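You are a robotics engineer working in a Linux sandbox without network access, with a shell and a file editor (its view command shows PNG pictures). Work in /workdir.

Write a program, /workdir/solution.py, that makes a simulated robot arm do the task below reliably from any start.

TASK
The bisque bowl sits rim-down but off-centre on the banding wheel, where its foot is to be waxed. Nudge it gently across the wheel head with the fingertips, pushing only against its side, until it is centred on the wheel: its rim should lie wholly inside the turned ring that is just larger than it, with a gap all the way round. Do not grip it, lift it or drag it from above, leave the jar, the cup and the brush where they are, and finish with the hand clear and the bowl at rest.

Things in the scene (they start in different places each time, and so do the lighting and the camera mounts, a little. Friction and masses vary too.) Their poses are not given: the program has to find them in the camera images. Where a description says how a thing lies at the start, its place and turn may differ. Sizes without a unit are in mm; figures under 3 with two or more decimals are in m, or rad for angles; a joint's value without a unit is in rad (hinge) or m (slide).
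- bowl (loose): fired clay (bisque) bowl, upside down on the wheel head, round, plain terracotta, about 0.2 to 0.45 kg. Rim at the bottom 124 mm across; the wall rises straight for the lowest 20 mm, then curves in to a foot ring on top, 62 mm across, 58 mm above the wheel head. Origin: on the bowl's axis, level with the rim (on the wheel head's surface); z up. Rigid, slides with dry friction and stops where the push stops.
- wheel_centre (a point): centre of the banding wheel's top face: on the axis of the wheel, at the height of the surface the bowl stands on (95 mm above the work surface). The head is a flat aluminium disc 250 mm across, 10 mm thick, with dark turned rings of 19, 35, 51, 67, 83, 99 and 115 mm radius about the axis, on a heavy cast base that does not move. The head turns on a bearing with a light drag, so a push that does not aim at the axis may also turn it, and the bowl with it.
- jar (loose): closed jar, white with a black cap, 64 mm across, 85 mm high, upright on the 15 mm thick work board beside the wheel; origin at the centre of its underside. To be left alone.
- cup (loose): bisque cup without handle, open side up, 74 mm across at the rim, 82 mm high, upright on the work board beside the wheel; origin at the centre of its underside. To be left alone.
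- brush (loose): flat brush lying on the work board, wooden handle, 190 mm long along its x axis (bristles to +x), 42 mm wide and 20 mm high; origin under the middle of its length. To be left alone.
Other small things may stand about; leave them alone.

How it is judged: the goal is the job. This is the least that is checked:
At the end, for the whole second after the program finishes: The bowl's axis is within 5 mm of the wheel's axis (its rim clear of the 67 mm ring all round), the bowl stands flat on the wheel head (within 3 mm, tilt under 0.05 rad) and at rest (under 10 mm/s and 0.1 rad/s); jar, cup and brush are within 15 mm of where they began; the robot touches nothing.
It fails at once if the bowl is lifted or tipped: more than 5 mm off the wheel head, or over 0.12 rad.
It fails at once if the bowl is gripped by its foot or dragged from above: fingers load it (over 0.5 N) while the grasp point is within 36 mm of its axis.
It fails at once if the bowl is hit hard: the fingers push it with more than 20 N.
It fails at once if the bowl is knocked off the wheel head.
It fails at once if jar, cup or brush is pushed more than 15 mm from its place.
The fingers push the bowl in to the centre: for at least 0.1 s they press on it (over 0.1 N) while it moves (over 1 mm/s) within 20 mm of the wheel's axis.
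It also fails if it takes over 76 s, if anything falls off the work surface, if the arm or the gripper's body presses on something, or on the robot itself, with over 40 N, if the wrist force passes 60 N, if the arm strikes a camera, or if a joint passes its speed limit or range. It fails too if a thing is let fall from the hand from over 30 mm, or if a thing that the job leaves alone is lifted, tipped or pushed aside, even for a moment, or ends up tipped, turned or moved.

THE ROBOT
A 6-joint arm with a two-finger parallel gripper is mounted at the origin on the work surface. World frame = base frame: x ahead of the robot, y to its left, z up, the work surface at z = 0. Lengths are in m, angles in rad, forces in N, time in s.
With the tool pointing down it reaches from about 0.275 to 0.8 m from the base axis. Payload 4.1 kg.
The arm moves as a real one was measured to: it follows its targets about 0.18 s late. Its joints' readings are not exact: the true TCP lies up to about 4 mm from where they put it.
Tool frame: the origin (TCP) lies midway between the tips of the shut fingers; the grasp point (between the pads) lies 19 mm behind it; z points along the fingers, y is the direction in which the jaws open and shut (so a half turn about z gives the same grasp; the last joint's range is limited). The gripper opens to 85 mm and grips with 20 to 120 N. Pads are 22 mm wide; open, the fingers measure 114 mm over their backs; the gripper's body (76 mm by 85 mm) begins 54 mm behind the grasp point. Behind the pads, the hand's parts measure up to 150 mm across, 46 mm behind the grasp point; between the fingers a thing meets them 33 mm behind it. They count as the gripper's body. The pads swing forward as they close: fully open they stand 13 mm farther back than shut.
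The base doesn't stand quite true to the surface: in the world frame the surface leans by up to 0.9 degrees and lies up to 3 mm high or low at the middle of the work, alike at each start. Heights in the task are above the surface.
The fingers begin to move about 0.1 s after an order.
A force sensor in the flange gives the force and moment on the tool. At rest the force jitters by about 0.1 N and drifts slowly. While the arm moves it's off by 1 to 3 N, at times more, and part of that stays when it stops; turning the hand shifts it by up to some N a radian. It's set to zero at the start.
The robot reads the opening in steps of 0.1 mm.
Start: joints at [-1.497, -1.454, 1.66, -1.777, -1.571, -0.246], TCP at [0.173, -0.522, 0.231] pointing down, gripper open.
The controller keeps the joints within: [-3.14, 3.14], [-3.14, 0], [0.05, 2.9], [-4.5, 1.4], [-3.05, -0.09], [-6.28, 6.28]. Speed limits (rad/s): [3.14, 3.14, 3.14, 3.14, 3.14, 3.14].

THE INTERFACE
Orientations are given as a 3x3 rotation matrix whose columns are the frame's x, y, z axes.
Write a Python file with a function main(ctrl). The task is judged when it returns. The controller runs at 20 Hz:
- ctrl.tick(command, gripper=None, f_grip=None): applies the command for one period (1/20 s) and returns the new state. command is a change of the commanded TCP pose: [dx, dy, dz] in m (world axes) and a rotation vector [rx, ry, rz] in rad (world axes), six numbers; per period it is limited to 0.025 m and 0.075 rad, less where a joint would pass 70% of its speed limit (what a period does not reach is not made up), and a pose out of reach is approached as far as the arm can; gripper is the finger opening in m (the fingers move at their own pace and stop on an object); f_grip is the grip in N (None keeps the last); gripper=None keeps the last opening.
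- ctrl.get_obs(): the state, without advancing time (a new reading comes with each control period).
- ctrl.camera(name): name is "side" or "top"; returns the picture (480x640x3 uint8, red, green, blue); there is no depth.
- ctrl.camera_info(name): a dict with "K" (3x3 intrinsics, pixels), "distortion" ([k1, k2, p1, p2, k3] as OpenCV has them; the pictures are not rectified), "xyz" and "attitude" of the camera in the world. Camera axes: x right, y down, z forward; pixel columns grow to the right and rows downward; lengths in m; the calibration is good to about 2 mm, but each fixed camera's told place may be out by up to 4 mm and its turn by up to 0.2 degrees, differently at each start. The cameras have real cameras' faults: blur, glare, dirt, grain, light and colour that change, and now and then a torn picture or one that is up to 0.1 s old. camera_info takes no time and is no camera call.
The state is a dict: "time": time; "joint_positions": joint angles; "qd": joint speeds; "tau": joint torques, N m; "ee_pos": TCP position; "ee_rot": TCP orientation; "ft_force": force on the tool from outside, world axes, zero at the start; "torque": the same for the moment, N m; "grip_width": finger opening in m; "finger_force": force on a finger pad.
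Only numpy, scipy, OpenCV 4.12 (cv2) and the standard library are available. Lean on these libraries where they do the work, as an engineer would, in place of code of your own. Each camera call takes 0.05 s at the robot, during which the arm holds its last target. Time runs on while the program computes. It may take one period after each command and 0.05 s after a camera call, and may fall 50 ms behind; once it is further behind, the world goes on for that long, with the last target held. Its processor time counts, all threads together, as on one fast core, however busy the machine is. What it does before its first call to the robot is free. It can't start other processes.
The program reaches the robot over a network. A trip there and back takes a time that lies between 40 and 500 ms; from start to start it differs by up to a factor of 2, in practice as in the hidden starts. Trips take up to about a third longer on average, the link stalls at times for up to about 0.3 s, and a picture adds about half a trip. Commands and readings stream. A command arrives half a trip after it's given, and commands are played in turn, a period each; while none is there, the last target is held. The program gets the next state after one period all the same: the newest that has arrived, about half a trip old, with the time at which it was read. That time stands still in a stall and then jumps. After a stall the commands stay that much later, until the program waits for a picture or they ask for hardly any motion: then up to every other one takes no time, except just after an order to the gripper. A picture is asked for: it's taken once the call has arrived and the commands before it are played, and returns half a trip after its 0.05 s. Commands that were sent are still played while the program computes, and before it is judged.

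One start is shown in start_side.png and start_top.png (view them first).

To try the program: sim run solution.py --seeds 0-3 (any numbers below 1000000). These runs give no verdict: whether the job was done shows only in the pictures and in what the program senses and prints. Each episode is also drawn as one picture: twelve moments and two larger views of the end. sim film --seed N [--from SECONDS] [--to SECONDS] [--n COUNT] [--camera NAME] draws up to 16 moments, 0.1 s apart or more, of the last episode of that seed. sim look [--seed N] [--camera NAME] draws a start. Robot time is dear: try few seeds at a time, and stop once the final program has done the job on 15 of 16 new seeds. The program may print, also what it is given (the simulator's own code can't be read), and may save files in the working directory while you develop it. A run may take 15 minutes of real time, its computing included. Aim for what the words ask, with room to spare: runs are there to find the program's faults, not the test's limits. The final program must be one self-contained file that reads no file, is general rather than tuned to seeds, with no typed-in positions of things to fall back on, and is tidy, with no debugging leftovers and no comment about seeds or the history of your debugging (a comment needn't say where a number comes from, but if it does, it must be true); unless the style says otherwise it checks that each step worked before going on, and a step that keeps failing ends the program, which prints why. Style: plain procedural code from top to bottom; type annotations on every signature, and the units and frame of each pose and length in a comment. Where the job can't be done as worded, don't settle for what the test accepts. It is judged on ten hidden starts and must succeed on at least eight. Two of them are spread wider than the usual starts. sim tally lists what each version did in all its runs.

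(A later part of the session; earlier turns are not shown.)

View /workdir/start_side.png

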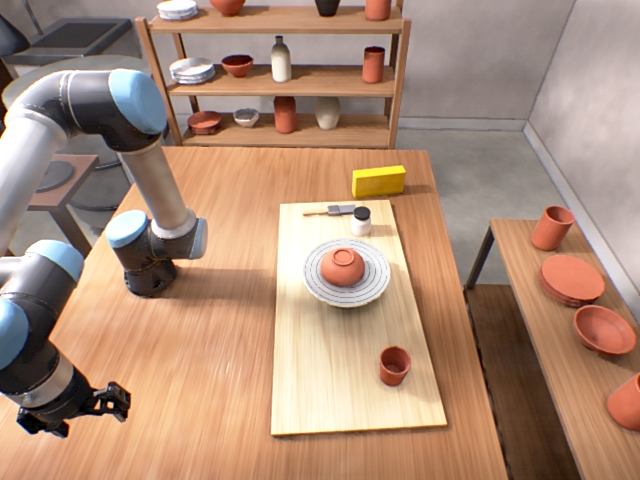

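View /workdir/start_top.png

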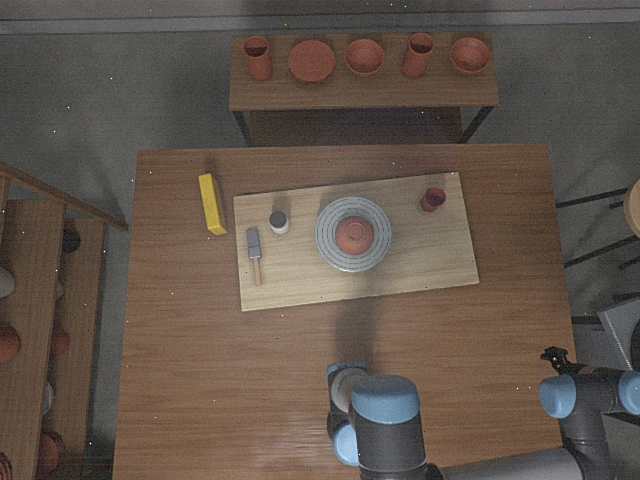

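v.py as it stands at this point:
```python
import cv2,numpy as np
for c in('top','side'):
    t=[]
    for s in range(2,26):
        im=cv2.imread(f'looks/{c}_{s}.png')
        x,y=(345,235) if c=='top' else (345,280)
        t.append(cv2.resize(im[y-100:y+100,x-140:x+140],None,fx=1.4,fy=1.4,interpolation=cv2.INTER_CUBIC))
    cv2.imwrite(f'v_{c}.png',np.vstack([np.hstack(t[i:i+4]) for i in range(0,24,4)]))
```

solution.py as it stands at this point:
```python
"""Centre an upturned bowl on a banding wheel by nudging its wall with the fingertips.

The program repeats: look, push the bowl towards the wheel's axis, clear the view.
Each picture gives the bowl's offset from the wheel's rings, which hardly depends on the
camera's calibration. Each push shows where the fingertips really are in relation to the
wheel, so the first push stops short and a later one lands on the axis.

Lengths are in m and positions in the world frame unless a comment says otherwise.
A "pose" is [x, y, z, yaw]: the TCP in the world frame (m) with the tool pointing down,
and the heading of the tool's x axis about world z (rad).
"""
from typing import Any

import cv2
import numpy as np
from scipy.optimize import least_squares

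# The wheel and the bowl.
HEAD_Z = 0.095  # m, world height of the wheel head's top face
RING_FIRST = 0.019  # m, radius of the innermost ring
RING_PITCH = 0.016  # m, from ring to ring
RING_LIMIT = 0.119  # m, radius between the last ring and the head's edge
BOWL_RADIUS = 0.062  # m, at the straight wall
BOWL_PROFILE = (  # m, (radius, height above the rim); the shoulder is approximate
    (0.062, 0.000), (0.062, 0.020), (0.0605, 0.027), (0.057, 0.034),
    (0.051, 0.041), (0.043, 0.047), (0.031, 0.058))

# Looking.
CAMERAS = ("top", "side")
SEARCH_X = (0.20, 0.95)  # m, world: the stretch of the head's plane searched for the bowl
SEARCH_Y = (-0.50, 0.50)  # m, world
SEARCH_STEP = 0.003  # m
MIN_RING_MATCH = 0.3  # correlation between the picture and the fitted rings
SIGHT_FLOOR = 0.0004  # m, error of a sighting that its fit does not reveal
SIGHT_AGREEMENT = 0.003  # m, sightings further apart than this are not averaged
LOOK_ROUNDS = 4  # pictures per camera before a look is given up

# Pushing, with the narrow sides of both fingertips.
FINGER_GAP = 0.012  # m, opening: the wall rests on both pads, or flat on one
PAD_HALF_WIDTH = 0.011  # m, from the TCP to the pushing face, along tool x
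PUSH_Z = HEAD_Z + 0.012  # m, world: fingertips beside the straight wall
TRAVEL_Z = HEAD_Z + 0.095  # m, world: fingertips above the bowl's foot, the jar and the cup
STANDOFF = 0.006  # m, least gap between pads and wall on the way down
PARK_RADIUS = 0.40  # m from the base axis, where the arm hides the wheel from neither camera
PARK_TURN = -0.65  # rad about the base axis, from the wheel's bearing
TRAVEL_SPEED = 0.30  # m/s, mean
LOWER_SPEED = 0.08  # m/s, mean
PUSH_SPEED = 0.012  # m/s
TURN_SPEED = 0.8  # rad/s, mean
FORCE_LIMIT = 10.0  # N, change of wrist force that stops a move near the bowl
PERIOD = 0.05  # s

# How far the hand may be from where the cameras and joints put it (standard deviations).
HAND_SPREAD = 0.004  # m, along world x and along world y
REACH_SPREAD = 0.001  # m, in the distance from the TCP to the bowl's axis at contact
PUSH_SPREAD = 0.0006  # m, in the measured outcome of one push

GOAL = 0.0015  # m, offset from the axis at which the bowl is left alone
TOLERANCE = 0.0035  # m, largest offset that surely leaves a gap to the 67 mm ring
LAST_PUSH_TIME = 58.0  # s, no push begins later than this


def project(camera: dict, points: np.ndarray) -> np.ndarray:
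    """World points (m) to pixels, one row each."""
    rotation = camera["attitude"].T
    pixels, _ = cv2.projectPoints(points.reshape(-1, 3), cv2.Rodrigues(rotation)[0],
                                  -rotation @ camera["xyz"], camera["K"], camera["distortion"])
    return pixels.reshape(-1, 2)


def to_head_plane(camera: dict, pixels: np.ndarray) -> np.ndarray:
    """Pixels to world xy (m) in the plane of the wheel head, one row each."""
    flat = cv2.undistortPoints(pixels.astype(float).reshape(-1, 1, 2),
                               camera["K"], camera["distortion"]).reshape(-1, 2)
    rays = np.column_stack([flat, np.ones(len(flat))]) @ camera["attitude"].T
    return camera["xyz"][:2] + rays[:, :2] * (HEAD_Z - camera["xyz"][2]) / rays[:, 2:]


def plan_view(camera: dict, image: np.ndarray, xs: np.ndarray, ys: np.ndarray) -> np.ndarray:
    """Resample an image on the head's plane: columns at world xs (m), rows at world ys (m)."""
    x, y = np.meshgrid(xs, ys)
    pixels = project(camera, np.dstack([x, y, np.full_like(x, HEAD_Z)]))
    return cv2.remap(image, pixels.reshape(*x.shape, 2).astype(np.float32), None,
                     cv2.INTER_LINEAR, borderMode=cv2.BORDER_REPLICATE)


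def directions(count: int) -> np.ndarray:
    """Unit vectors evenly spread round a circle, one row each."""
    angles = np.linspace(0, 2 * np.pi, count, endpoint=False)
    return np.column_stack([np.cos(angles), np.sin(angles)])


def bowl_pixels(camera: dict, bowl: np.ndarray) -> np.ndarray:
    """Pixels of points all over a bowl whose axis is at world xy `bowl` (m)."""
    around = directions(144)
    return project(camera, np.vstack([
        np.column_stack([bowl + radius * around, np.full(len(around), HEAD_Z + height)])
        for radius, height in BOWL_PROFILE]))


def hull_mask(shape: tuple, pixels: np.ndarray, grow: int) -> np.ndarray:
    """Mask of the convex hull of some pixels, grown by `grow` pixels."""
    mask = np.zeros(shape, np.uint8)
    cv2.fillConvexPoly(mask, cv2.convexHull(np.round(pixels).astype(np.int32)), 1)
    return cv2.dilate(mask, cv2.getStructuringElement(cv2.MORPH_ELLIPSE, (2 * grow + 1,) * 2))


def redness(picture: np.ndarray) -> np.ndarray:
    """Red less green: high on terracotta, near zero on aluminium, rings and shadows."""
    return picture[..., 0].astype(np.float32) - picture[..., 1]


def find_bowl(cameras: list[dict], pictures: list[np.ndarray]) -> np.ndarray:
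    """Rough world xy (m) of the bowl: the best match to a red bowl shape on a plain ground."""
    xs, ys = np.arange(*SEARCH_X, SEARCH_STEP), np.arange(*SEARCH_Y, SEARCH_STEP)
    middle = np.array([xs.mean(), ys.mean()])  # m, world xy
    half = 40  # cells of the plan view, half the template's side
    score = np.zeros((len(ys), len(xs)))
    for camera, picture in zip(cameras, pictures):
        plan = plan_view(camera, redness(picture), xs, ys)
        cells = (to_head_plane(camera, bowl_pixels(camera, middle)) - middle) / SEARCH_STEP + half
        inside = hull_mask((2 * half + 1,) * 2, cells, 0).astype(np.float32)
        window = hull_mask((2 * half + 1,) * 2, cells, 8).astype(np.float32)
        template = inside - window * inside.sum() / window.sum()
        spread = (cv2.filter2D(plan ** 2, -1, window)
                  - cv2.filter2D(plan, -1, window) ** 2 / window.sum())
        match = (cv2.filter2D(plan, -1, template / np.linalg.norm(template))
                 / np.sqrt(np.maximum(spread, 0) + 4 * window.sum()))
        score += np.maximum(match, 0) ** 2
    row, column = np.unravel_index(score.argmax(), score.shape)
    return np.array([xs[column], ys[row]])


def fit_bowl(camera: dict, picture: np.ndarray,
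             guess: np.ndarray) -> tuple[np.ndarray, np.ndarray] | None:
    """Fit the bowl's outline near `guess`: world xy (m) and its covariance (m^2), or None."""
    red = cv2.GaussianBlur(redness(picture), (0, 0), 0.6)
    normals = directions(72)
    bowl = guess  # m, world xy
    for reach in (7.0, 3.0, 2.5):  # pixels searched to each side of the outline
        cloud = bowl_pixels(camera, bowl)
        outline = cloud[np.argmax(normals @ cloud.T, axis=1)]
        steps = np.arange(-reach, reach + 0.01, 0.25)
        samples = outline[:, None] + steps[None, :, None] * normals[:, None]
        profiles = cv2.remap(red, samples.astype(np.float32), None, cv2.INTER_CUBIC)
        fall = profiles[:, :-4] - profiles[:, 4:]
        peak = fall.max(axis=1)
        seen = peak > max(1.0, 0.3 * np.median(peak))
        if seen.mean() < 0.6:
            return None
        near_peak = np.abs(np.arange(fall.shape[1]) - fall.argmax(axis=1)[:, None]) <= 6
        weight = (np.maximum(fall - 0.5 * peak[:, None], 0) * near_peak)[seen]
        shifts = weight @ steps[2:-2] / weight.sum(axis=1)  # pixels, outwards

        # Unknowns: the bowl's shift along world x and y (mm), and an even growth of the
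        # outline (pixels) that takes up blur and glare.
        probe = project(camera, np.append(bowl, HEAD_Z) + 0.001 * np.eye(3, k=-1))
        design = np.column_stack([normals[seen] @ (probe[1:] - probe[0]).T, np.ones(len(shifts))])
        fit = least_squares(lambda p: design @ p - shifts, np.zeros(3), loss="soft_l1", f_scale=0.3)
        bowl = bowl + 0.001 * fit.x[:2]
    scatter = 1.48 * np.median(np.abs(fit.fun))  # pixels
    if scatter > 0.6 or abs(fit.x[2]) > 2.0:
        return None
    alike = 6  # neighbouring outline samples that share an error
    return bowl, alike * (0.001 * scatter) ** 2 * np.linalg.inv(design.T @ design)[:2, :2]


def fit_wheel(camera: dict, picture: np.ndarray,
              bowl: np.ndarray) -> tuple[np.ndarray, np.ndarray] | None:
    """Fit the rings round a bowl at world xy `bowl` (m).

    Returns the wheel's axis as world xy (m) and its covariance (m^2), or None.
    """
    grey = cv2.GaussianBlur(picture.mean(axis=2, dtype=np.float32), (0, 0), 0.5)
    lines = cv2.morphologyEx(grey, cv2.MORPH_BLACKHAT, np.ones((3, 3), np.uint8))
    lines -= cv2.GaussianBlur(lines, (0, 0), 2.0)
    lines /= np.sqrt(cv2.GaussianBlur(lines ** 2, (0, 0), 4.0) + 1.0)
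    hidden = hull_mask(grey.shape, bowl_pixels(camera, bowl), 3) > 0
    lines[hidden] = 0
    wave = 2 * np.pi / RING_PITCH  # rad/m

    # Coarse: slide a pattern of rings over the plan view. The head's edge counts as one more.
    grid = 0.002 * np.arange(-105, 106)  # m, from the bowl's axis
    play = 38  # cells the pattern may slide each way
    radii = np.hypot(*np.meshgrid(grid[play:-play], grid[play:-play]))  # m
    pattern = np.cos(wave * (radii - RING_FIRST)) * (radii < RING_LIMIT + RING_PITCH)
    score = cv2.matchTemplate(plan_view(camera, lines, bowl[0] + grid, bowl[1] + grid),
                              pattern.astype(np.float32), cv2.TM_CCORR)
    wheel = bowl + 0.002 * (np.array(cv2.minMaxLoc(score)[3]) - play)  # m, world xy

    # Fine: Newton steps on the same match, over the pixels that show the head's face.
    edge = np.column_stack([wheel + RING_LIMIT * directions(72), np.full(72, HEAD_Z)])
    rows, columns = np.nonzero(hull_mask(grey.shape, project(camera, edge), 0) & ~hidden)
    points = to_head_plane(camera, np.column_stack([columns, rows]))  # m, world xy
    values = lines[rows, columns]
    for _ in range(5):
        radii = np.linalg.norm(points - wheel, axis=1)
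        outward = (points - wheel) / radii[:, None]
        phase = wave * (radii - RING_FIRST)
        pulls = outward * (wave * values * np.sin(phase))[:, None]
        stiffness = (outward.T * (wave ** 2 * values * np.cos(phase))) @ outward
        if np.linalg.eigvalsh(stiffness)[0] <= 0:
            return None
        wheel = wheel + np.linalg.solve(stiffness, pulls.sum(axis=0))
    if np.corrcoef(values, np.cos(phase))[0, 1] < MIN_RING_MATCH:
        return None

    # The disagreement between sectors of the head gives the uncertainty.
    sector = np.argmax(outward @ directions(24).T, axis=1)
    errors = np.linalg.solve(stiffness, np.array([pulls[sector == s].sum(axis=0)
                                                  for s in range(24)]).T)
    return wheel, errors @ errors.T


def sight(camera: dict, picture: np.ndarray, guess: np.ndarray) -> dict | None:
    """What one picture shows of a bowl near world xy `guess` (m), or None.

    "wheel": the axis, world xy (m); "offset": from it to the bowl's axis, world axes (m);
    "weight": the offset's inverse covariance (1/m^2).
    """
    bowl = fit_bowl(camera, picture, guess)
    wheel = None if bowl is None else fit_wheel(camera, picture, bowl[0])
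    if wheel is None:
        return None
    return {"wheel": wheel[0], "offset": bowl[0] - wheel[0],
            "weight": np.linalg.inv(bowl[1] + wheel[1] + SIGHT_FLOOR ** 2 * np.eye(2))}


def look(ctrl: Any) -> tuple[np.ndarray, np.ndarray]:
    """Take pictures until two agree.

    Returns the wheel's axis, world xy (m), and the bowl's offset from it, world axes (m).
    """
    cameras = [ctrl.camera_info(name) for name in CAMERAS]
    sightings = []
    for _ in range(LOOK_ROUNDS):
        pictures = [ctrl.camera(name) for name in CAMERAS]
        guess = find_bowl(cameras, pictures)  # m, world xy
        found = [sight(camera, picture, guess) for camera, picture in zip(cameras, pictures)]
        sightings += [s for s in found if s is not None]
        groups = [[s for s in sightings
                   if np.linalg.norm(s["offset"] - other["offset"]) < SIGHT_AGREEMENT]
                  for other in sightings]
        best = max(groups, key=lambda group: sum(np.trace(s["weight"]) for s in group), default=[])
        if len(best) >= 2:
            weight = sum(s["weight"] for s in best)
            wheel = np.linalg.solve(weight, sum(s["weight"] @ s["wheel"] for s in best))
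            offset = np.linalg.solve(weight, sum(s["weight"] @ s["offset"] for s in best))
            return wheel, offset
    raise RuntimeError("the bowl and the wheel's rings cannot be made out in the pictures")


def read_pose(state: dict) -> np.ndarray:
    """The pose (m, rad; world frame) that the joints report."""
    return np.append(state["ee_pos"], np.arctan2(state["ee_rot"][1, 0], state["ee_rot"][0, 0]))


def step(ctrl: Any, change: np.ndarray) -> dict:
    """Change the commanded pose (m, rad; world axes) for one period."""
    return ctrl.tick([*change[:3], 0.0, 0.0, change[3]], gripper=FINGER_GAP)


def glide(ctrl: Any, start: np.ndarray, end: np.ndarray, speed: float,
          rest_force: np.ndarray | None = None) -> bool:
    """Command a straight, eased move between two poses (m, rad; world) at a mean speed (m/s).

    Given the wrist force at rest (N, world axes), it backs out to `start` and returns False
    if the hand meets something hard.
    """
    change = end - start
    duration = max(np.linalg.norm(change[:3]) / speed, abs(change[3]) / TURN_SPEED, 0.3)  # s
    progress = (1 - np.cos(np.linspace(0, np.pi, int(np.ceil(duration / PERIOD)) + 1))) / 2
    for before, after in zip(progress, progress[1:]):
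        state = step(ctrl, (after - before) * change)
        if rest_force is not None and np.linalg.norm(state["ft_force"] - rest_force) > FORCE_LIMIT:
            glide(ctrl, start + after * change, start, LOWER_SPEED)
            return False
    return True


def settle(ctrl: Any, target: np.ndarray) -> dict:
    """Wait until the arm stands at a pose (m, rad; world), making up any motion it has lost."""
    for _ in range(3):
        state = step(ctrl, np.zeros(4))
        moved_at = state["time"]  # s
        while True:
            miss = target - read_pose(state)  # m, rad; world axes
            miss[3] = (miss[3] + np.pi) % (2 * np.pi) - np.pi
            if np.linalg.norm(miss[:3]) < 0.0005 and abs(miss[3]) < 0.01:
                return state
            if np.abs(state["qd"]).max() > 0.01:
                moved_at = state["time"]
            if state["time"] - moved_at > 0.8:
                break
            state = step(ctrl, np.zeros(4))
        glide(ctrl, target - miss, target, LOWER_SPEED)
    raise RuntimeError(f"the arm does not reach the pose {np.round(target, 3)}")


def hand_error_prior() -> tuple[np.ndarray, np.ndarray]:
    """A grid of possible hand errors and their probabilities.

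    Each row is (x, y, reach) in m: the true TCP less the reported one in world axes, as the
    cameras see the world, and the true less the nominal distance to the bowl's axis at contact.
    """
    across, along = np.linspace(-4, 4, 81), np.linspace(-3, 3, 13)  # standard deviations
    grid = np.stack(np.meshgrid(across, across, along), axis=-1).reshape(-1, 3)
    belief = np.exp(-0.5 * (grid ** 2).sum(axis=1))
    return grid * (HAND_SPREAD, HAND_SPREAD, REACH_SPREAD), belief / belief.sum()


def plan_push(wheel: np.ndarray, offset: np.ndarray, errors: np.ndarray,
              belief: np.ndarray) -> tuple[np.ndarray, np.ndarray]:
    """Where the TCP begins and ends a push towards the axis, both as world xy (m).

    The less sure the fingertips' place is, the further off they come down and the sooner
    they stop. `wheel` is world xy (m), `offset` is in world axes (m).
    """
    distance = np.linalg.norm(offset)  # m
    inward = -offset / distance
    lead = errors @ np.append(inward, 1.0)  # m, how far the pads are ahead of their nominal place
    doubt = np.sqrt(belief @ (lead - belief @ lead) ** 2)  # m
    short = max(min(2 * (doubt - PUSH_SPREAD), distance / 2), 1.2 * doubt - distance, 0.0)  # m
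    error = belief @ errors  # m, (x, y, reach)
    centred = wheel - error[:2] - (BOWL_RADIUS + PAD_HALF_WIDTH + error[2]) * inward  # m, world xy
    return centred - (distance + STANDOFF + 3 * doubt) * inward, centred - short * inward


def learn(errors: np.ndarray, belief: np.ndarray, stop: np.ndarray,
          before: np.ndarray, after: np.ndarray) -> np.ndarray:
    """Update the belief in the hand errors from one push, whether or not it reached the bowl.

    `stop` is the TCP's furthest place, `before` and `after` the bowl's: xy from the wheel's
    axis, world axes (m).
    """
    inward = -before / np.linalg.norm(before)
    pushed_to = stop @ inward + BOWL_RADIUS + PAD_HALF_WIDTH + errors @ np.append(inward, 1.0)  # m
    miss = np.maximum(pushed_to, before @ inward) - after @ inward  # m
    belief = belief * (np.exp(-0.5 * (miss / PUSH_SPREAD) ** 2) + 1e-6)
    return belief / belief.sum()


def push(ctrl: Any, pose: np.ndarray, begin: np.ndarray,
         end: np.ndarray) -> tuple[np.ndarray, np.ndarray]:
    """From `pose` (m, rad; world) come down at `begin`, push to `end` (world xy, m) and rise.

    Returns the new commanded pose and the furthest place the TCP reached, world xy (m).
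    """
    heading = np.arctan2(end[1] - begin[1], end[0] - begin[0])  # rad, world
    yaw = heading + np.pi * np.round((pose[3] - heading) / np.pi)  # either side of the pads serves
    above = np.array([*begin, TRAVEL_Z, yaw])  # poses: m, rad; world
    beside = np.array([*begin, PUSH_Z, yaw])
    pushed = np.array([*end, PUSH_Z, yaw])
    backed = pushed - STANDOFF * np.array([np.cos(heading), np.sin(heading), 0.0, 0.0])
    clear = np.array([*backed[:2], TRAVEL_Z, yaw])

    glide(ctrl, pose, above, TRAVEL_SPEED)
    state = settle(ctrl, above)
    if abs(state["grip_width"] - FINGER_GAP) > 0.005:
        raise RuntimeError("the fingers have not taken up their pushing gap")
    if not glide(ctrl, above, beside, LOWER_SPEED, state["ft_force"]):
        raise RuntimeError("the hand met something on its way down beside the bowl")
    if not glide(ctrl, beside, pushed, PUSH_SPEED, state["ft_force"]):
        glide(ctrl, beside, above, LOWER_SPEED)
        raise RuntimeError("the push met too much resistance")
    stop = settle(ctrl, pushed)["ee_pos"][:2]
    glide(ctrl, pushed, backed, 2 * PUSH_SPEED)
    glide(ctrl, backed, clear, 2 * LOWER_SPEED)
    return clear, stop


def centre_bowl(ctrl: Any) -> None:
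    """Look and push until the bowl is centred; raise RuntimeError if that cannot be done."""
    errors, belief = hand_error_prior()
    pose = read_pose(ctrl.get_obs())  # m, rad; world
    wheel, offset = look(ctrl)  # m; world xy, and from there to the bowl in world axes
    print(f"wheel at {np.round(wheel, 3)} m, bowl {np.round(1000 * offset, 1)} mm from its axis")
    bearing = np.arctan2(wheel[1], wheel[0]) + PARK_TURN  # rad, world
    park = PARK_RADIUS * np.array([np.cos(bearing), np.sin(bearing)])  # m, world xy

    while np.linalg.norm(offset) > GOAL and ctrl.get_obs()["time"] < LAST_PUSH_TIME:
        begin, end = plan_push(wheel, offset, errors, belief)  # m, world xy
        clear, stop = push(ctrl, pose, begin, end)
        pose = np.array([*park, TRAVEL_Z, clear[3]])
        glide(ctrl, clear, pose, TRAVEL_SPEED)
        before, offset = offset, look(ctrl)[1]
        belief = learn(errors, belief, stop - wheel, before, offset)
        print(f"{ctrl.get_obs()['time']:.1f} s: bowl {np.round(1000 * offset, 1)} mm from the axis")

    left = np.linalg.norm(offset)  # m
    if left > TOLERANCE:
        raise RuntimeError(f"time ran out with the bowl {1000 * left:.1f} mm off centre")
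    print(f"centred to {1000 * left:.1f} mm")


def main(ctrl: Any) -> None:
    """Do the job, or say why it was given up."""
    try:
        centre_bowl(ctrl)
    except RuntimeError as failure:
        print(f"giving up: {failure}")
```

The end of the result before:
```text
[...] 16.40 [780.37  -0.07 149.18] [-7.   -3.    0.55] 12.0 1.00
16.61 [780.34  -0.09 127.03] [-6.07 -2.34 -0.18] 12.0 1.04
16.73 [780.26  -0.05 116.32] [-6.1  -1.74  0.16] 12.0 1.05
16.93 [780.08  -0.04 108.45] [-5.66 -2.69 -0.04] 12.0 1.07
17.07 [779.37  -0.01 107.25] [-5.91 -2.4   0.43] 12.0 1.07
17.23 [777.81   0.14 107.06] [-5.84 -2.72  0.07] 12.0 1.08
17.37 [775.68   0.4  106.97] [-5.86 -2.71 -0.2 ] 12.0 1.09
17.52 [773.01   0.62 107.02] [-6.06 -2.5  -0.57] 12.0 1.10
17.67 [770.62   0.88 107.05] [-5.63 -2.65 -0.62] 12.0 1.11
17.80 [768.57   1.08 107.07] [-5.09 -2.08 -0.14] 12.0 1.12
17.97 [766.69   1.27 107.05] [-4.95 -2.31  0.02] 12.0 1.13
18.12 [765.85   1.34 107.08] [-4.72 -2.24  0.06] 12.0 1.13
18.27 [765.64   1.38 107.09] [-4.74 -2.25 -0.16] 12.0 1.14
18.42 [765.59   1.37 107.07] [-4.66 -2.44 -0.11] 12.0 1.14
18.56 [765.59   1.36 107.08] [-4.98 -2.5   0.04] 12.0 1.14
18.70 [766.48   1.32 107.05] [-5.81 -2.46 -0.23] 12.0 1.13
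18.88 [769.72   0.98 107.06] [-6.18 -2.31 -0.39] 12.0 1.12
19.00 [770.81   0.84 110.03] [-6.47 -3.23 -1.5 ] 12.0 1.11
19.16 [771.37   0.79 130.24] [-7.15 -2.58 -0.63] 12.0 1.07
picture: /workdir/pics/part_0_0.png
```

```bash
cd /workdir; for s in 11 6 18 22 24 21; do sim run dev.py --seeds $s | grep -v drawn | sed 's/array//g'; ls -t data | head -1; done
```

```text
seed 11: ran (22.72 s, 0.27 s of it while the program computed)
  peaks (forces smoothed over 0.04 s; joint_speed as a share of its limit): {'wrist_N': 1.6, 'joint_speed': 0.65}
  printed:
        (([608.1, 109. ]), ([5.98, 3.01]), ([0.49, 0.49]))
        (([612.4, 112.9]), ([6.92, 3.22]), ([0.55, 0.72]))
    wheel at [0.61 0.11] m, bowl [6.4 3.1] mm from its axis
        (([608., 109.]), ([-0.62, -0.19]), ([0.64, 0.73]))
        (([612.8, 113.1]), ([-0.83,  2.24]), ([0.5, 0.6]))
        hand [-3.4 -1.6  0.2] [2.  3.6 1. ]
    12.0 s: bowl [-0.8  1.3] mm from the axis
        (([608. , 109.1]), ([ 0.05, -0.51]), ([0.49, 0.48]))
        (([612.8, 113.1]), ([-0.78,  1.81]), ([0.5 , 0.61]))
        hand [-3.5 -1.4  0.2] [1.7 3.1 1. ]
    21.2 s: bowl [-0.4  0.4] mm from the axis
    centred to 0.6 mm
1 run
r_1354077.pkl
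seed 6: ran (30.58 s, 0.37 s of it while the program computed)
  peaks (forces smoothed over 0.04 s; joint_speed as a share of its limit): {'wrist_N': 1.76, 'joint_speed': 0.35}
  printed:
        (([ 662.2, -119.2]), ([ 10.58, -40.74]), ([0.48, 0.48]))
        (([ 666.2, -115.2]), ([ 10.  , -40.31]), ([0.44, 0.46]))
    wheel at [ 0.664 -0.117] m, bowl [ 10.3 -40.5] mm from its axis
        (([ 662.1, -119.1]), ([ 0.22, -7.22]), ([0.54, 0.55]))
        (([ 666.3, -115.6]), ([-0.75, -7.31]), ([0.47, 0.51]))
        hand [-0.1  0.5  0. ] [3.9 1.5 1. ]
    12.9 s: bowl [-0.3 -7.2] mm from the axis
        (([ 662.1, -118.9]), ([ 0.34, -2.3 ]), ([0.52, 0.54]))
        (([ 666.3, -115.2]), ([-0.5 , -1.92]), ([0.54, 0.6 ]))
        hand [-0.8  0.3  0. ] [2.3 1.1 1. ]
    21.4 s: bowl [-0.1 -2.1] mm from the axis
        (([ 662.1, -118.9]), ([ 0.1 , -0.79]), ([0.55, 0.57]))
        (([ 666.3, -115.7]), ([-0.73,  0.49]), ([0.45, 0.49]))
        hand [-0.3  0.5  0. ] [2.2 1.  1. ]
    29.1 s: bowl [-0.4 -0.1] mm from the axis
    centred to 0.4 mm
1 run
r_1335965.pkl
seed 18: ran (24.72 s, 0.33 s of it while the program computed)
  peaks (forces smoothed over 0.04 s; joint_speed as a share of its limit): {'wrist_N': 1.26, 'joint_speed': 0.44}
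  printed:
        (([582.7,  81.6]), ([ 2.91, 24.6 ]), ([0.56, 0.54]))
        (([581.7,  85.2]), ([ 2.67, 28.65]), ([0.55, 0.65]))
        (([582.7,  81.7]), ([ 3.26, 24.63]), ([0.51, 0.5 ]))
        (([581.7,  85.2]), ([ 2.23, 27.73]), ([0.65, 0.81]))
    wheel at [0.583 0.082] m, bowl [ 3.1 24.6] mm from its axis
        (([582.6,  81.6]), ([0.18, 8.23]), ([0.6 , 0.59]))
        (([581.8,  85.5]), ([-0.47, 10.57]), ([0.68, 0.86]))
        hand [ 0.2  1.4 -0.1] [4.  1.2 1. ]
    14.4 s: bowl [-0.1  9. ] mm from the axis
        (([582.5,  81.5]), ([0.46, 0.64]), ([0.54, 0.53]))
        (([581.9,  85.7]), ([-0.12,  1.44]), ([0.59, 0.73]))
        hand [-0.1  1.5 -0.1] [3.3 1.1 1. ]
    23.2 s: bowl [0.2 0.9] mm from the axis
    centred to 0.9 mm
1 run
r_1346796.pkl
seed 22: ran (12.4 s, 0.2 s of it while the program computed)
  peaks (forces smoothed over 0.04 s; joint_speed as a share of its limit): {'wrist_N': 1.38, 'joint_speed': 0.59}
  printed:
        (([558.5,  20.7]), ([5.27, 1.72]), ([0.47, 0.47]))
        (([557.1,  23.3]), ([4.71, 3.38]), ([0.44, 0.51]))
    wheel at [0.558 0.022] m, bowl [5.  2.5] mm from its axis
        (([558.5,  20.8]), ([-0.43, -1.51]), ([0.44, 0.44]))
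        (([557.1,  23.7]), ([-1.37, -0.05]), ([0.45, 0.53]))
        hand [-3.6 -1.8  0.3] [2.  3.6 1. ]
    11.0 s: bowl [-0.9 -0.9] mm from the axis
    centred to 1.3 mm
1 run
r_1320174.pkl
seed 24: ran (21.77 s, 0.28 s of it while the program computed)
  peaks (forces smoothed over 0.04 s; joint_speed as a share of its limit): {'wrist_N': 2.25, 'joint_speed': 0.65}
  printed:
        (([452.2, -22.8]), ([-31.5 , -28.19]), ([0.45, 0.48]))
        (([455.8, -35.6]), ([-31.98, -27.91]), ([0.46, 0.46]))
    wheel at [ 0.454 -0.03 ] m, bowl [-31.7 -28. ] mm from its axis
        (([452.2, -22.7]), ([-9.29, -7.27]), ([0.45, 0.47]))
        (([455.7, -35.7]), ([-9.68, -6.67]), ([0.49, 0.47]))
        hand [-2.9 -2.6 -0.2] [2.8 3.1 1. ]
    12.5 s: bowl [-9.5 -7. ] mm from the axis
        (([452.3, -22.4]), ([-0.8 , -0.85]), ([0.45, 0.47]))
        (([455.8, -35.8]), ([-1.37,  0.41]), ([0.47, 0.46]))
        hand [-3.5 -2.2 -0.3] [2.5 2.9 1. ]
    20.3 s: bowl [-1.1 -0.2] mm from the axis
    centred to 1.1 mm
1 run
r_1337396.pkl
seed 21: ran (30.45 s, 0.35 s of it while the program computed)
  peaks (forces smoothed over 0.04 s; joint_speed as a share of its limit): {'wrist_N': 2.23, 'joint_speed': 0.6}
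  printed:
        (([603.8,  36.1]), ([-34.98, -30.83]), ([0.43, 0.43]))
        (([597.4,  29.3]), ([-34.39, -29.69]), ([0.5 , 0.57]))
    wheel at [0.601 0.034] m, bowl [-34.7 -30.4] mm from its axis
        (([603.6,  36. ]), ([-7.08, -4.03]), ([0.43, 0.43]))
        (([597.4,  28.9]), ([-7.63, -2.52]), ([0.5 , 0.55]))
        hand [-0.3 -0.2 -0. ] [2.8 3.1 1. ]
    13.3 s: bowl [-7.3 -3.5] mm from the axis
        (([603.4,  35.9]), ([-1.34, -1.24]), ([0.41, 0.42]))
        (([597.3,  28.8]), ([-1.79,  0.59]), ([0.48, 0.55]))
        hand [-0.2 -0.3 -0. ] [1.6 2.1 1. ]
    21.4 s: bowl [-1.5 -0.6] mm from the axis
        (([603.4,  36. ]), ([-0.62, -0.95]), ([0.42, 0.42]))
        (([597.3,  28.8]), ([-1.04,  0.82]), ([0.49, 0.58]))
        hand [-0.5  0.  -0. ] [1.3 1.8 1. ]
    29.0 s: bowl [-0.8 -0.3] mm from the axis
    centred to 0.9 mm
1 run
r_1332180.pkl
```

```bash
cd /workdir; cat > a.py <<'E'
import pickle,glob,cv2,numpy as np, solution as S
np.set_printoptions(precision=2,suppress=True,linewidth=200)
pairs=[]
for f in sorted(glob.glob('data/r_*.pkl')):
    d=pickle.load(open(f,'rb')); cams=[d['info'][c] for c in S.CAMERAS]
    P=[p for _,_,p in d['pics']]
    for i in range(0,len(P),2): pairs.append((f,cams,P[i:i+2],S.find_bowl(cams,P[i:i+2])))
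if __name__=='__main__':
    tiles=[]
    last={p[0]:p for p in pairs}
    for f,cams,pics,g in list(last.values())[:8]:
        for c,p in zip(cams,pics):
            b=S.fit_bowl(c,p,g)[0]
            cl=S.bowl_pixels(c,b); m=np.round(cl.mean(0)).astype(int)-32
            t=cv2.resize(p[m[1]:m[1]+64,m[0]:m[0]+64,::-1],None,fx=6,fy=6,interpolation=cv2.INTER_CUBIC)
            o=cl[np.argmax(S.directions(72)@cl.T,axis=1)]
            for q in np.vstack([o,cl[-144::8]]): cv2.circle(t,tuple(np.round((q-m+.5)*6-.5).astype(int).tolist()),1,(0,160,0),-1)
            tiles.append(t)
    cv2.imwrite('v.png',np.vstack([np.hstack(tiles[i:i+4]) for i in range(0,16,4)]))
E
python3 a.py
```

View /workdir/v.png

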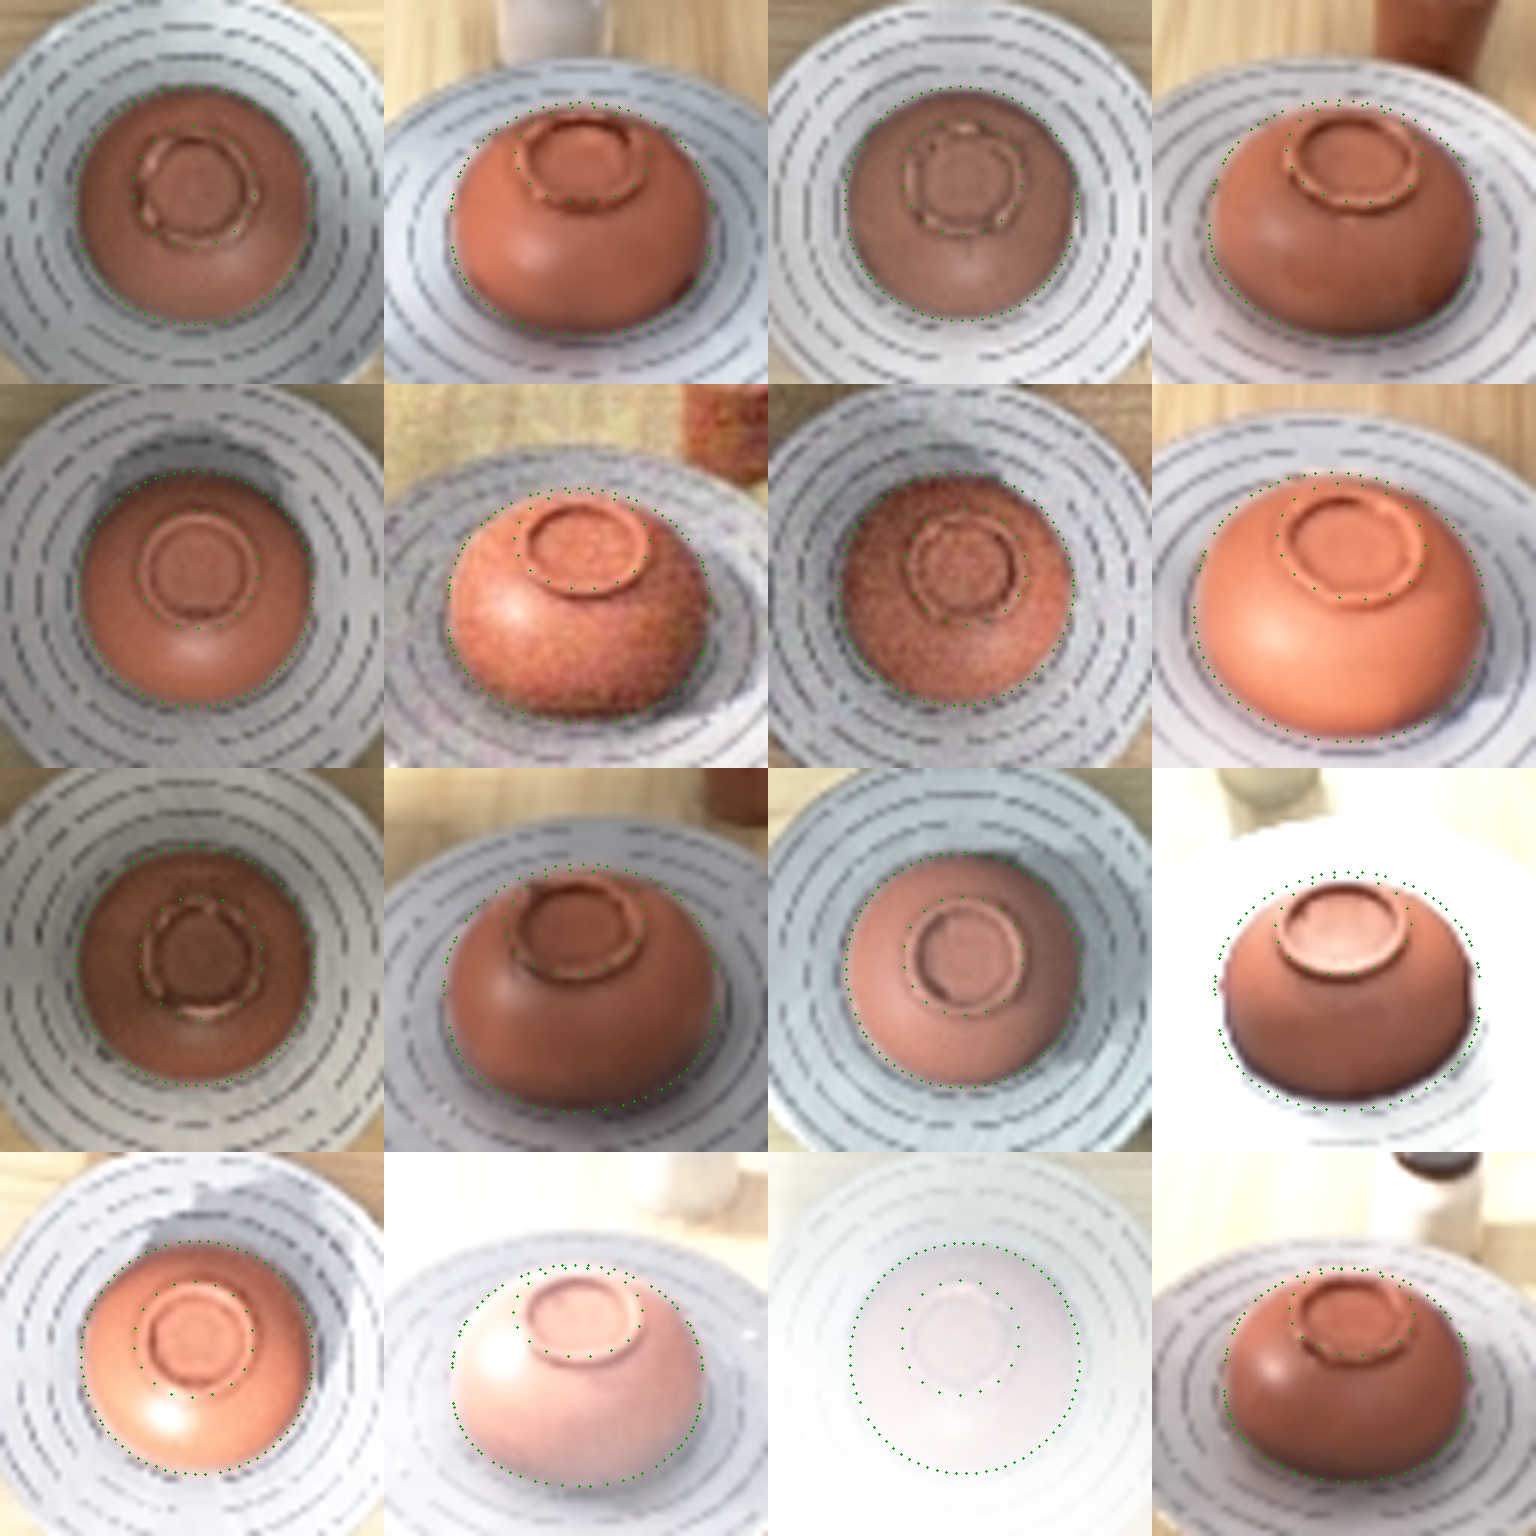

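```bash
cd /workdir; cat > b.py <<'E'
from a import *
W=[[ (S.fit_wheel(c,p,S.fit_bowl(c,p,g)[0]) or [None])[0] for c,p in zip(cams,pics)] for f,cams,pics,g in pairs]
def mk(pw,ch):
    def r(p):
        p=p.astype(np.float32); o={'g':p[...,1],'gb':(p[...,1]+p[...,2])/2}[ch]
        return (p[...,0]-o)*(255/(p[...,0]+o+10))**pw
    return r
base=None
for ch in('g','gb'):
  for pw in(0,.5,1,1.5):
    S.redness=mk(pw,ch); D=[];T=[];sg=[]
    for (f,cams,pics,g),w in zip(pairs,W):
        b=[S.fit_bowl(c,p,g) for c,p in zip(cams,pics)]
        if any(x is None for x in b+w): continue
        o=[(x[0]-y)*1e3 for x,y in zip(b,w)]; D.append(o[1]-o[0]);T.append(o); sg.append([np.sqrt(np.trace(x[1]))*1e3 for x in b])
    D=np.array(D);T=np.array(T)
    print(ch,pw,len(D),'side-top',D.mean(0),D.std(0),'max',abs(D).max(0),'means',T.mean(0).ravel(),'sig',np.mean(sg,0))
E
python3 b.py
```

```text
g 0 23 side-top [-0.47  1.43] [0.45 0.96] max [1.02 4.04] means [-1.22 -2.87 -1.69 -1.44] sig [0.33 0.4 ]
g 0.5 22 side-top [-0.43  0.74] [0.43 1.02] max [0.99 3.86] means [-1.3  -2.96 -1.73 -2.21] sig [0.28 0.4 ]
g 1 22 side-top [-0.36  0.25] [0.46 0.98] max [1.07 2.86] means [-1.35 -2.94 -1.72 -2.68] sig [0.29 0.43]
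g 1.5 22 side-top [-0.26 -0.14] [0.57 0.88] max [1.3  1.86] means [-1.41 -2.92 -1.66 -3.07] sig [0.3 0.5]
gb 0 23 side-top [-0.53  1.3 ] [0.38 0.82] max [1.04 3.21] means [-1.25 -2.82 -1.78 -1.52] sig [0.33 0.38]
gb 0.5 22 side-top [-0.49  0.64] [0.38 0.78] max [0.93 2.72] means [-1.32 -2.93 -1.8  -2.29] sig [0.28 0.35]
gb 1 22 side-top [-0.41  0.16] [0.43 0.76] max [1.17 1.63] means [-1.35 -2.92 -1.76 -2.75] sig [0.27 0.4 ]
gb 1.5 22 side-top [-0.37 -0.13] [0.52 0.8 ] max [1.43 1.79] means [-1.39 -2.91 -1.76 -3.05] sig [0.28 0.43]
```

```bash
cd /workdir; python3 - <<'E'
s=open('solution.py').read()
def rep(a,b):
    global s
    assert s.count(a)==1,a
    s=s.replace(a,b)
rep('''    """Red less green: high on terracotta, near zero on aluminium, rings and shadows."""
    return picture[..., 0].astype(np.float32) - picture[..., 1]
''','''    """Excess of red, in per cent: high on terracotta, lit or shaded, near zero on aluminium."""
    red, rest = picture[..., 0].astype(np.float32), picture[..., 1:].mean(axis=2, dtype=np.float32)
    return 100 * (red - rest) / (red + rest + 10)
''')
rep("+ 4 * window.sum()))","+ 0.25 * window.sum()))")
rep("max(1.0, 0.3 *","max(0.15, 0.3 *")
rep("TRAVEL_SPEED = 0.30","TRAVEL_SPEED = 0.25")
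rep("LAST_PUSH_TIME = 58.0","LAST_PUSH_TIME = 56.0")
rep('''moved_at > 0.8:''','''moved_at > STILL_TIME:''')
rep('''PERIOD = 0.05  # s
''','''MAX_BLOCKED = 3  # pushes stopped by that limit before the job is given up
STILL_TIME = 1.2  # s without motion after which no command can still be on its way
PERIOD = 0.05  # s
''')
rep('''         end: np.ndarray) -> tuple[np.ndarray, np.ndarray]:
    """From `pose`''','''         end: np.ndarray) -> tuple[np.ndarray, np.ndarray | None]:
    """From `pose`''')
rep('''    Returns the new commanded pose and the furthest place the TCP reached, world xy (m).
''','''    Returns the new commanded pose and the furthest place the TCP reached, world xy (m),
    or None in place of the latter if the hand was blocked and has backed out.
''')
rep('''        raise RuntimeError("the hand met something on its way down beside the bowl")
''','''        return above, None
''')
rep('''        raise RuntimeError("the push met too much resistance")
''','''        return above, None
''')
rep('''
    while np.linalg.norm(offset) > GOAL''','''
    blocked = 0
    while np.linalg.norm(offset) > GOAL''')
rep('''        belief = learn(errors, belief, stop - wheel, before, offset)
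''','''        if stop is None:
            blocked += 1
            print(f"the hand met over {FORCE_LIMIT:.0f} N and backed out")
            if blocked == MAX_BLOCKED:
                raise RuntimeError("something keeps blocking the hand beside the bowl")
        else:
            belief = learn(errors, belief, stop - wheel, before, offset)
''')
open('solution.py','w').write(s)
E
for s in $(seq 26 85); do for c in top side; do p=$(sim look --seed $s --camera $c | awk '/picture/{print $2}'); cp $p looks/${c}_$s.png; done; done
cat > c.py <<'E'
from a import *
for f,cams,pics,g in pairs:
    r=[S.sight(c,p,g) for c,p in zip(cams,pics)]
    print(f,[None if x is None else x['offset']*1e3 for x in r])
import copy
for s in range(2,86):
    pics=[cv2.imread(f'looks/{c}_{s}.png')[...,::-1].copy() for c in S.CAMERAS]
    out=[]
    for c,p in zip(cams,pics):
        g=S.find_bowl([c],[p]); r=None
        for dz in (0,.02,-.02,.04,-.04):   # stills come without calibration: try mount heights
            c2=copy.deepcopy(c); c2['xyz']=c['xyz']-dz*c['attitude'][:,2]
            x=S.sight(c2,p,S.find_bowl([c2],[p]) if dz else g)
            if x is not None and (r is None or np.trace(x['weight'])>np.trace(r['weight'])): r=x
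            if r is not None and np.trace(r['weight'])>7e6: break
        out.append(None if r is None else (r['wheel']*1e3,r['offset']*1e3))
    flag='' if None not in [o and 1 for o in out] and np.linalg.norm(out[0][1]-out[1][1])<4 else '<<<<'
    print(s,out,flag)
E
python3 c.py | sed 's/array//g'
```

```text
data/r_1320174.pkl [([4.86, 1.78]), ([4.69, 2.79])]
data/r_1320174.pkl [([-0.62, -1.53]), ([-1.54, -1.24])]
data/r_1321696.pkl [([20.78,  0.02]), ([20.46, -0.28])]
data/r_1321696.pkl [([ 6.57, -0.98]), ([ 6.13, -1.37])]
data/r_1321696.pkl [([ 0.69, -0.73]), ([ 0.04, -0.69])]
data/r_1332180.pkl [([-34.82, -30.45]), ([-34.58, -31.48])]
data/r_1332180.pkl [([-7.13, -3.92]), ([-8.13, -3.71])]
data/r_1332180.pkl [([-1.17, -1.31]), ([-2.29, -0.59])]
data/r_1332180.pkl [([-0.34, -0.97]), ([-1.41, -0.16])]
data/r_1335965.pkl [([ 10.24, -40.08]), ([  9.61, -40.84])]
data/r_1335965.pkl [([-0.26, -6.98]), ([-1.  , -7.21])]
data/r_1335965.pkl [([-0.24, -2.09]), ([-0.65, -1.65])]
data/r_1335965.pkl [([-0.22, -0.52]), ([-0.84,  0.46])]
data/r_1337396.pkl [([-31.29, -28.39]), ([-31.67, -28.73])]
data/r_1337396.pkl [([-9.09, -7.16]), ([-8.86, -8.11])]
data/r_1337396.pkl [([-0.38, -0.79]), ([-0.84, -0.81])]
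data/r_1345056.pkl [([ -9.61, -13.29]), None]
data/r_1345056.pkl [([ -9.59, -13.29]), None]
data/r_1345056.pkl [([-4.33, -5.85]), None]
data/r_1345056.pkl [([-4.36, -5.82]), None]
data/r_1345056.pkl [([ 0.23, -0.28]), None]
data/r_1345056.pkl [([ 0.2 , -0.34]), None]
data/r_1346796.pkl [([ 3.25, 24.39]), ([ 2.84, 25.97])]
data/r_1346796.pkl [([ 3.07, 24.51]), ([ 3.11, 25.56])]
data/r_1346796.pkl [([0.3 , 8.02]), ([-0.09,  9.28])]
data/r_1346796.pkl [([0.63, 0.49]), ([ 0.57, -0.31])]
data/r_1354077.pkl [([5.94, 3.01]), ([6.68, 2.65])]
data/r_1354077.pkl [([-0.79, -0.75]), ([-0.98, -0.26])]
data/r_1354077.pkl [([-0.12, -0.63]), ([-0.92, -0.27])]
2 [(([ 597.57, -113.26]), ([ -2.88, -11.61])), (([ 577.72, -100.51]), ([ -2.01, -12.62]))] 
3 [(([618.76,  -7.67]), ([-19.02,  19.05])), (([596.47,  18.11]), ([-20.62,  19.51]))] 
4 [(([674.94, -41.7 ]), ([-17.04,  -3.45])), (([682.22, -23.44]), ([-17.78,  -4.33]))] 
5 [(([656.11, 175.78]), ([ 9.49, 21.06])), (([628.29, 165.69]), ([ 9.39, 20.45]))] 
6 [(([652.04, -99.14]), ([  9.21, -40.59])), (([ 654.28, -112.  ]), ([ 10.25, -41.19]))] 
7 [(([661.44, 136.84]), ([-17.84, -21.34])), (([643.51, 177.51]), ([-15.77, -24.71]))] 
8 [(([543.12, 164.95]), ([23.44, -6.68])), (([514.84, 136.  ]), ([23.09, -5.98]))] 
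9 [(([584.44,  87.92]), ([-13.45,  12.42])), (([554.52,  81.03]), ([-12.83,  10.91]))] 
10 [(([ 610.21, -107.69]), ([-16.98,   8.17])), (([ 567.86, -121.73]), ([-16.31,   9.15]))] 
11 [(([608.18, 109.12]), ([5.85, 2.77])), (([612.81, 115.21]), ([6.16, 0.28]))] 
12 [(([636.27,  90.62]), ([ 24.21, -10.3 ])), (([603.67,  76.51]), ([25.31, -8.38]))] 
13 [(([588.76, 230.47]), ([ 10.37, -16.04])), (([552.42, 217.37]), ([ 11.14, -17.11]))] 
14 [(([675.01, -95.2 ]), ([-18.89,  21.53])), (([646.69, -96.58]), ([-19.54,  20.25]))] 
15 [(([596.67,  -6.47]), ([3.98, 8.69])), (([554.14,  -3.41]), ([3.5 , 8.26]))] 
16 [(([530.88,   0.83]), ([  6.49, -11.44])), (([537.6,  34.8]), ([  6.3, -11.8]))] 
17 [(([ 487.19, -126.96]), ([41.2 , 15.29])), (([470.36, -97.45]), ([38.65, 19.02]))] <<<<
18 [(([604.42,  78.2 ]), ([ 3.74, 25.11])), (([549.26, 106.89]), ([ 1.89, 24.02]))] 
19 [(([654.03, 105.84]), ([8.35, 5.69])), (([662.05,  60.55]), ([7.59, 4.8 ]))] 
20 [(([511.64,  95.32]), ([-19.21,  -6.41])), (([496.21,  65.76]), ([-18.93,  -7.56]))] 
21 [(([588.58,  62.51]), ([-34.96, -31.81])), (([576.55,  35.68]), ([-32.64, -32.72]))] 
22 [(([560.71,  22.7 ]), ([4.91, 1.76])), (([544.49,  -0.75]), ([4.47, 2.83]))] 
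23 [(([529.33,  92.64]), ([-14.17, -40.09])), (([510.82,  93.95]), ([-10.68, -42.15]))] <<<<
24 [(([448.22, -32.08]), ([-33.29, -28.54])), (([433.5 ,  -5.95]), ([-32.01, -30.35]))] 
25 [(([ 453.95, -169.6 ]), ([-21.53, -10.  ])), (([ 408.39, -183.66]), ([-20.69, -10.88]))] 
26 [(([507.51, -28.07]), ([ 5.89, 10.75])), None] <<<<
27 [(([695.51,  76.5 ]), ([-26.73,   0.44])), (([654.36,  86.11]), ([-26.13,  -1.72]))] 
28 [(([492.97, 197.85]), ([-0.63, 23.14])), (([494.32, 207.93]), ([-1.77, 22.68]))] 
29 [(([562.3 , -92.64]), ([-13.46,  -8.15])), (([541.63, -82.56]), ([-13.55,  -7.07]))] 
30 [(([653.68, -44.6 ]), ([ 6.02, 18.38])), (([637.65, -73.43]), ([ 5.09, 18.97]))] 
31 [(([472.55, -54.51]), ([32.44,  0.91])), (([479.34, -74.05]), ([31.34,  1.8 ]))] 
32 [(([471.26, -28.48]), ([20.91,  8.62])), (([448.2 , -47.27]), ([21.7 ,  7.52]))] 
33 [(([515.79, -49.08]), ([-18.28,  16.21])), (([496.  , -37.61]), ([-18.76,  17.47]))] 
34 [(([629.43, 132.63]), ([ -0.74, -13.72])), (([632.1 , 156.02]), ([ -0.95, -13.06]))] 
35 [(([652.32, -97.93]), ([-44.16,  11.04])), (([632.17, -94.38]), ([-42.92,  11.03]))] 
36 [(([537.68, -75.95]), ([ 10.17, -23.12])), (([ 533.76, -119.11]), ([ 11.02, -21.41]))] 
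37 [(([435.67, 110.45]), ([ 6.34, 17.85])), (([447.39, 129.99]), ([ 5.47, 15.92]))] 
38 [(([ 633.04, -127.84]), ([21.14, -4.73])), (([ 614.31, -111.37]), ([20.3 , -3.46]))] 
39 [(([566.89, -34.13]), ([ -4.62, -44.96])), (([554.93, -72.63]), ([ -2. , -44.8]))] 
40 [(([508.99,  92.44]), ([  3.02, -30.27])), (([493.79,  97.21]), ([  3.37, -29.08]))] 
41 [(([695.27,   5.87]), ([-19.62, -17.6 ])), (([647.52,   7.07]), ([-17.85, -18.76]))] 
42 [(([452.44, -46.75]), ([  6.62, -18.99])), (([421.21, -91.47]), ([  8.99, -16.45]))] 
43 [(([ 628.39, -200.51]), ([ -8.87, -21.63])), (([ 634.8 , -227.53]), ([ -7.34, -22.6 ]))] 
44 [(([477.15,  12.12]), ([-2.49, 18.22])), (([478.37,  34.17]), ([-2.46, 22.32]))] <<<<
45 [(([482.  , -74.74]), ([ 9.74, -5.57])), (([455.77, -55.5 ]), ([10.25, -5.99]))] 
46 [(([ 652.8 , -220.45]), ([-2.76, 23.15])), (([ 624.19, -228.78]), ([-2.27, 24.14]))] 
47 [(([645.58, 115.41]), ([ -3.3 , -15.22])), (([603.43, 137.76]), ([ -2.7 , -16.66]))] 
48 [(([484.24, -17.79]), ([43.14,  0.17])), (([477.97,  -3.01]), ([40.44,  1.17]))] 
49 [(([602.  ,  83.22]), ([-21.44,  22.11])), (([594.46,  81.59]), ([-21.23,  21.03]))] 
50 [(([637. ,  91.4]), ([16.97, 11.01])), (([615.21,  85.14]), ([16.24, 11.46]))] 
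51 [(([488.63, -51.63]), ([20.63, -3.67])), (([493.98, -61.73]), ([20.75, -3.36]))] 
52 [(([497.28,  89.11]), ([ 18.5 , -12.29])), (([499.49,  57.88]), ([ 18.75, -12.31]))] 
53 [(([641.05, 208.86]), ([ 5.18, 45.74])), (([589.44, 201.69]), ([ 3.32, 44.32]))] 
54 [(([662.41, -39.65]), ([-25.08, -41.52])), (([629.  , -25.46]), ([-23.08, -40.8 ]))] 
55 [(([508.55,  68.8 ]), ([ -2.47, -20.84])), (([458.77,  63.64]), ([ -0.55, -21.37]))] 
56 [(([641.58, -27.92]), ([10.11,  8.03])), (([611.97, -56.59]), ([10.27,  8.89]))] 
57 [(([661.1 ,  56.13]), ([25.04,  3.81])), (([638.03,  67.43]), ([25.15,  1.66]))] 
58 [(([536.38, -48.33]), ([-20.8 ,   5.51])), (([554.79, -13.15]), ([-20.63,   7.63]))] 
59 [(([591.87, 194.99]), ([  0.11, -11.07])), (([574.71, 193.31]), ([ -0.23, -12.75]))] 
60 [(([ 687.69, -103.17]), ([-18.75, -18.8 ])), (([665.24, -92.  ]), ([-16.91, -20.2 ]))] 
61 [(([594.47,  -6.75]), ([-1.15,  6.08])), (([603.28, -22.79]), ([-2.61,  5.89]))] 
62 [(([557.35,  26.47]), ([-7.06, 24.98])), (([530.2 ,  22.87]), ([-9.05, 25.87]))] 
63 [(([538.88, 125.43]), ([ 23.95, -11.26])), (([507.92, 128.54]), ([ 16.03, -12.51]))] <<<<
64 [(([474.41,  76.28]), ([-24.13,  11.6 ])), (([472.61,  99.59]), ([-22.7 ,  11.76]))] 
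65 [(([486.85, 131.43]), ([-27.71,  -8.48])), (([448.91, 145.35]), ([-27.45, -10.09]))] 
66 [(([639.6 , -11.47]), ([-25.44,  -6.69])), (([629.93,  12.52]), ([-24.76,  -7.59]))] 
67 [(([ 448.62, -165.09]), ([-8.19, -4.2 ])), (([ 456.18, -178.23]), ([-8.53, -3.26]))] 
68 [(([465.37,  -0.97]), ([ 29.42, -12.51])), (([469.92,  18.79]), ([ 29.18, -14.01]))] 
69 [(([517.13,  41.16]), ([14.48, -1.93])), (([481.17,  59.74]), ([16.03, -2.37]))] 
70 [(([613.56,  89.67]), ([-43.5 ,   1.46])), (([597.06,  71.85]), ([-42.49,   2.23]))] 
71 [(([616.2 ,  87.98]), ([ 15.03, -11.45])), (([606.63,  91.88]), ([ 15.57, -12.92]))] 
72 [(([454.2 , -18.31]), ([ 1.25, -5.5 ])), (([451.95, -27.57]), ([ 2.32, -5.31]))] 
73 [(([542.51,  10.19]), ([-13.31, -42.76])), (([498.48,   3.91]), ([-10.23, -43.07]))] 
74 [(([635.96,  51.45]), ([-7.17, 44.77])), None] <<<<
75 [(([ 654.85, -123.71]), ([-39.63,  23.14])), (([ 640.48, -131.03]), ([-39.01,  24.53]))] 
76 [(([563.31, 236.62]), ([16.93, -7.03])), (([528.95, 254.42]), ([17.15, -8.53]))] 
77 [(([496.27, -37.6 ]), ([-13.25,  18.77])), (([469.25, -33.11]), ([-14.8 ,  18.79]))] 
78 [(([550.54,  54.  ]), ([-24.44, -20.41])), (([495.44,  66.31]), ([-22.63, -22.18]))] 
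79 [(([ 607.72, -204.44]), ([  8.18, -14.59])), (([ 606.75, -205.66]), ([  8.13, -14.6 ]))] 
80 [(([ 590.64, -121.11]), ([ 1.66, 42.38])), (([ 567.65, -133.74]), ([-0.95, 42.58]))] 
81 [(([ 633.51, -156.49]), ([-15.85,  12.97])), (([ 601.44, -153.45]), ([-16.19,  13.15]))] 
82 [(([632.81,  89.52]), ([  9.09, -45.31])), (([577.16,  75.61]), ([ 13.76, -41.17]))] <<<<
83 [(([ 616.02, -104.78]), ([17.86, -1.43])), (([ 581.91, -106.82]), ([18.08,  0.32]))] 
84 [(([545.04,  90.21]), ([ 13.29, -11.97])), (([487.01,  89.17]), ([14.91, -9.95]))] 
85 [(([632.17, -84.76]), ([-15.13,  -2.19])), (([637.71, -87.51]), ([-15.25,  -1.8 ]))]
```

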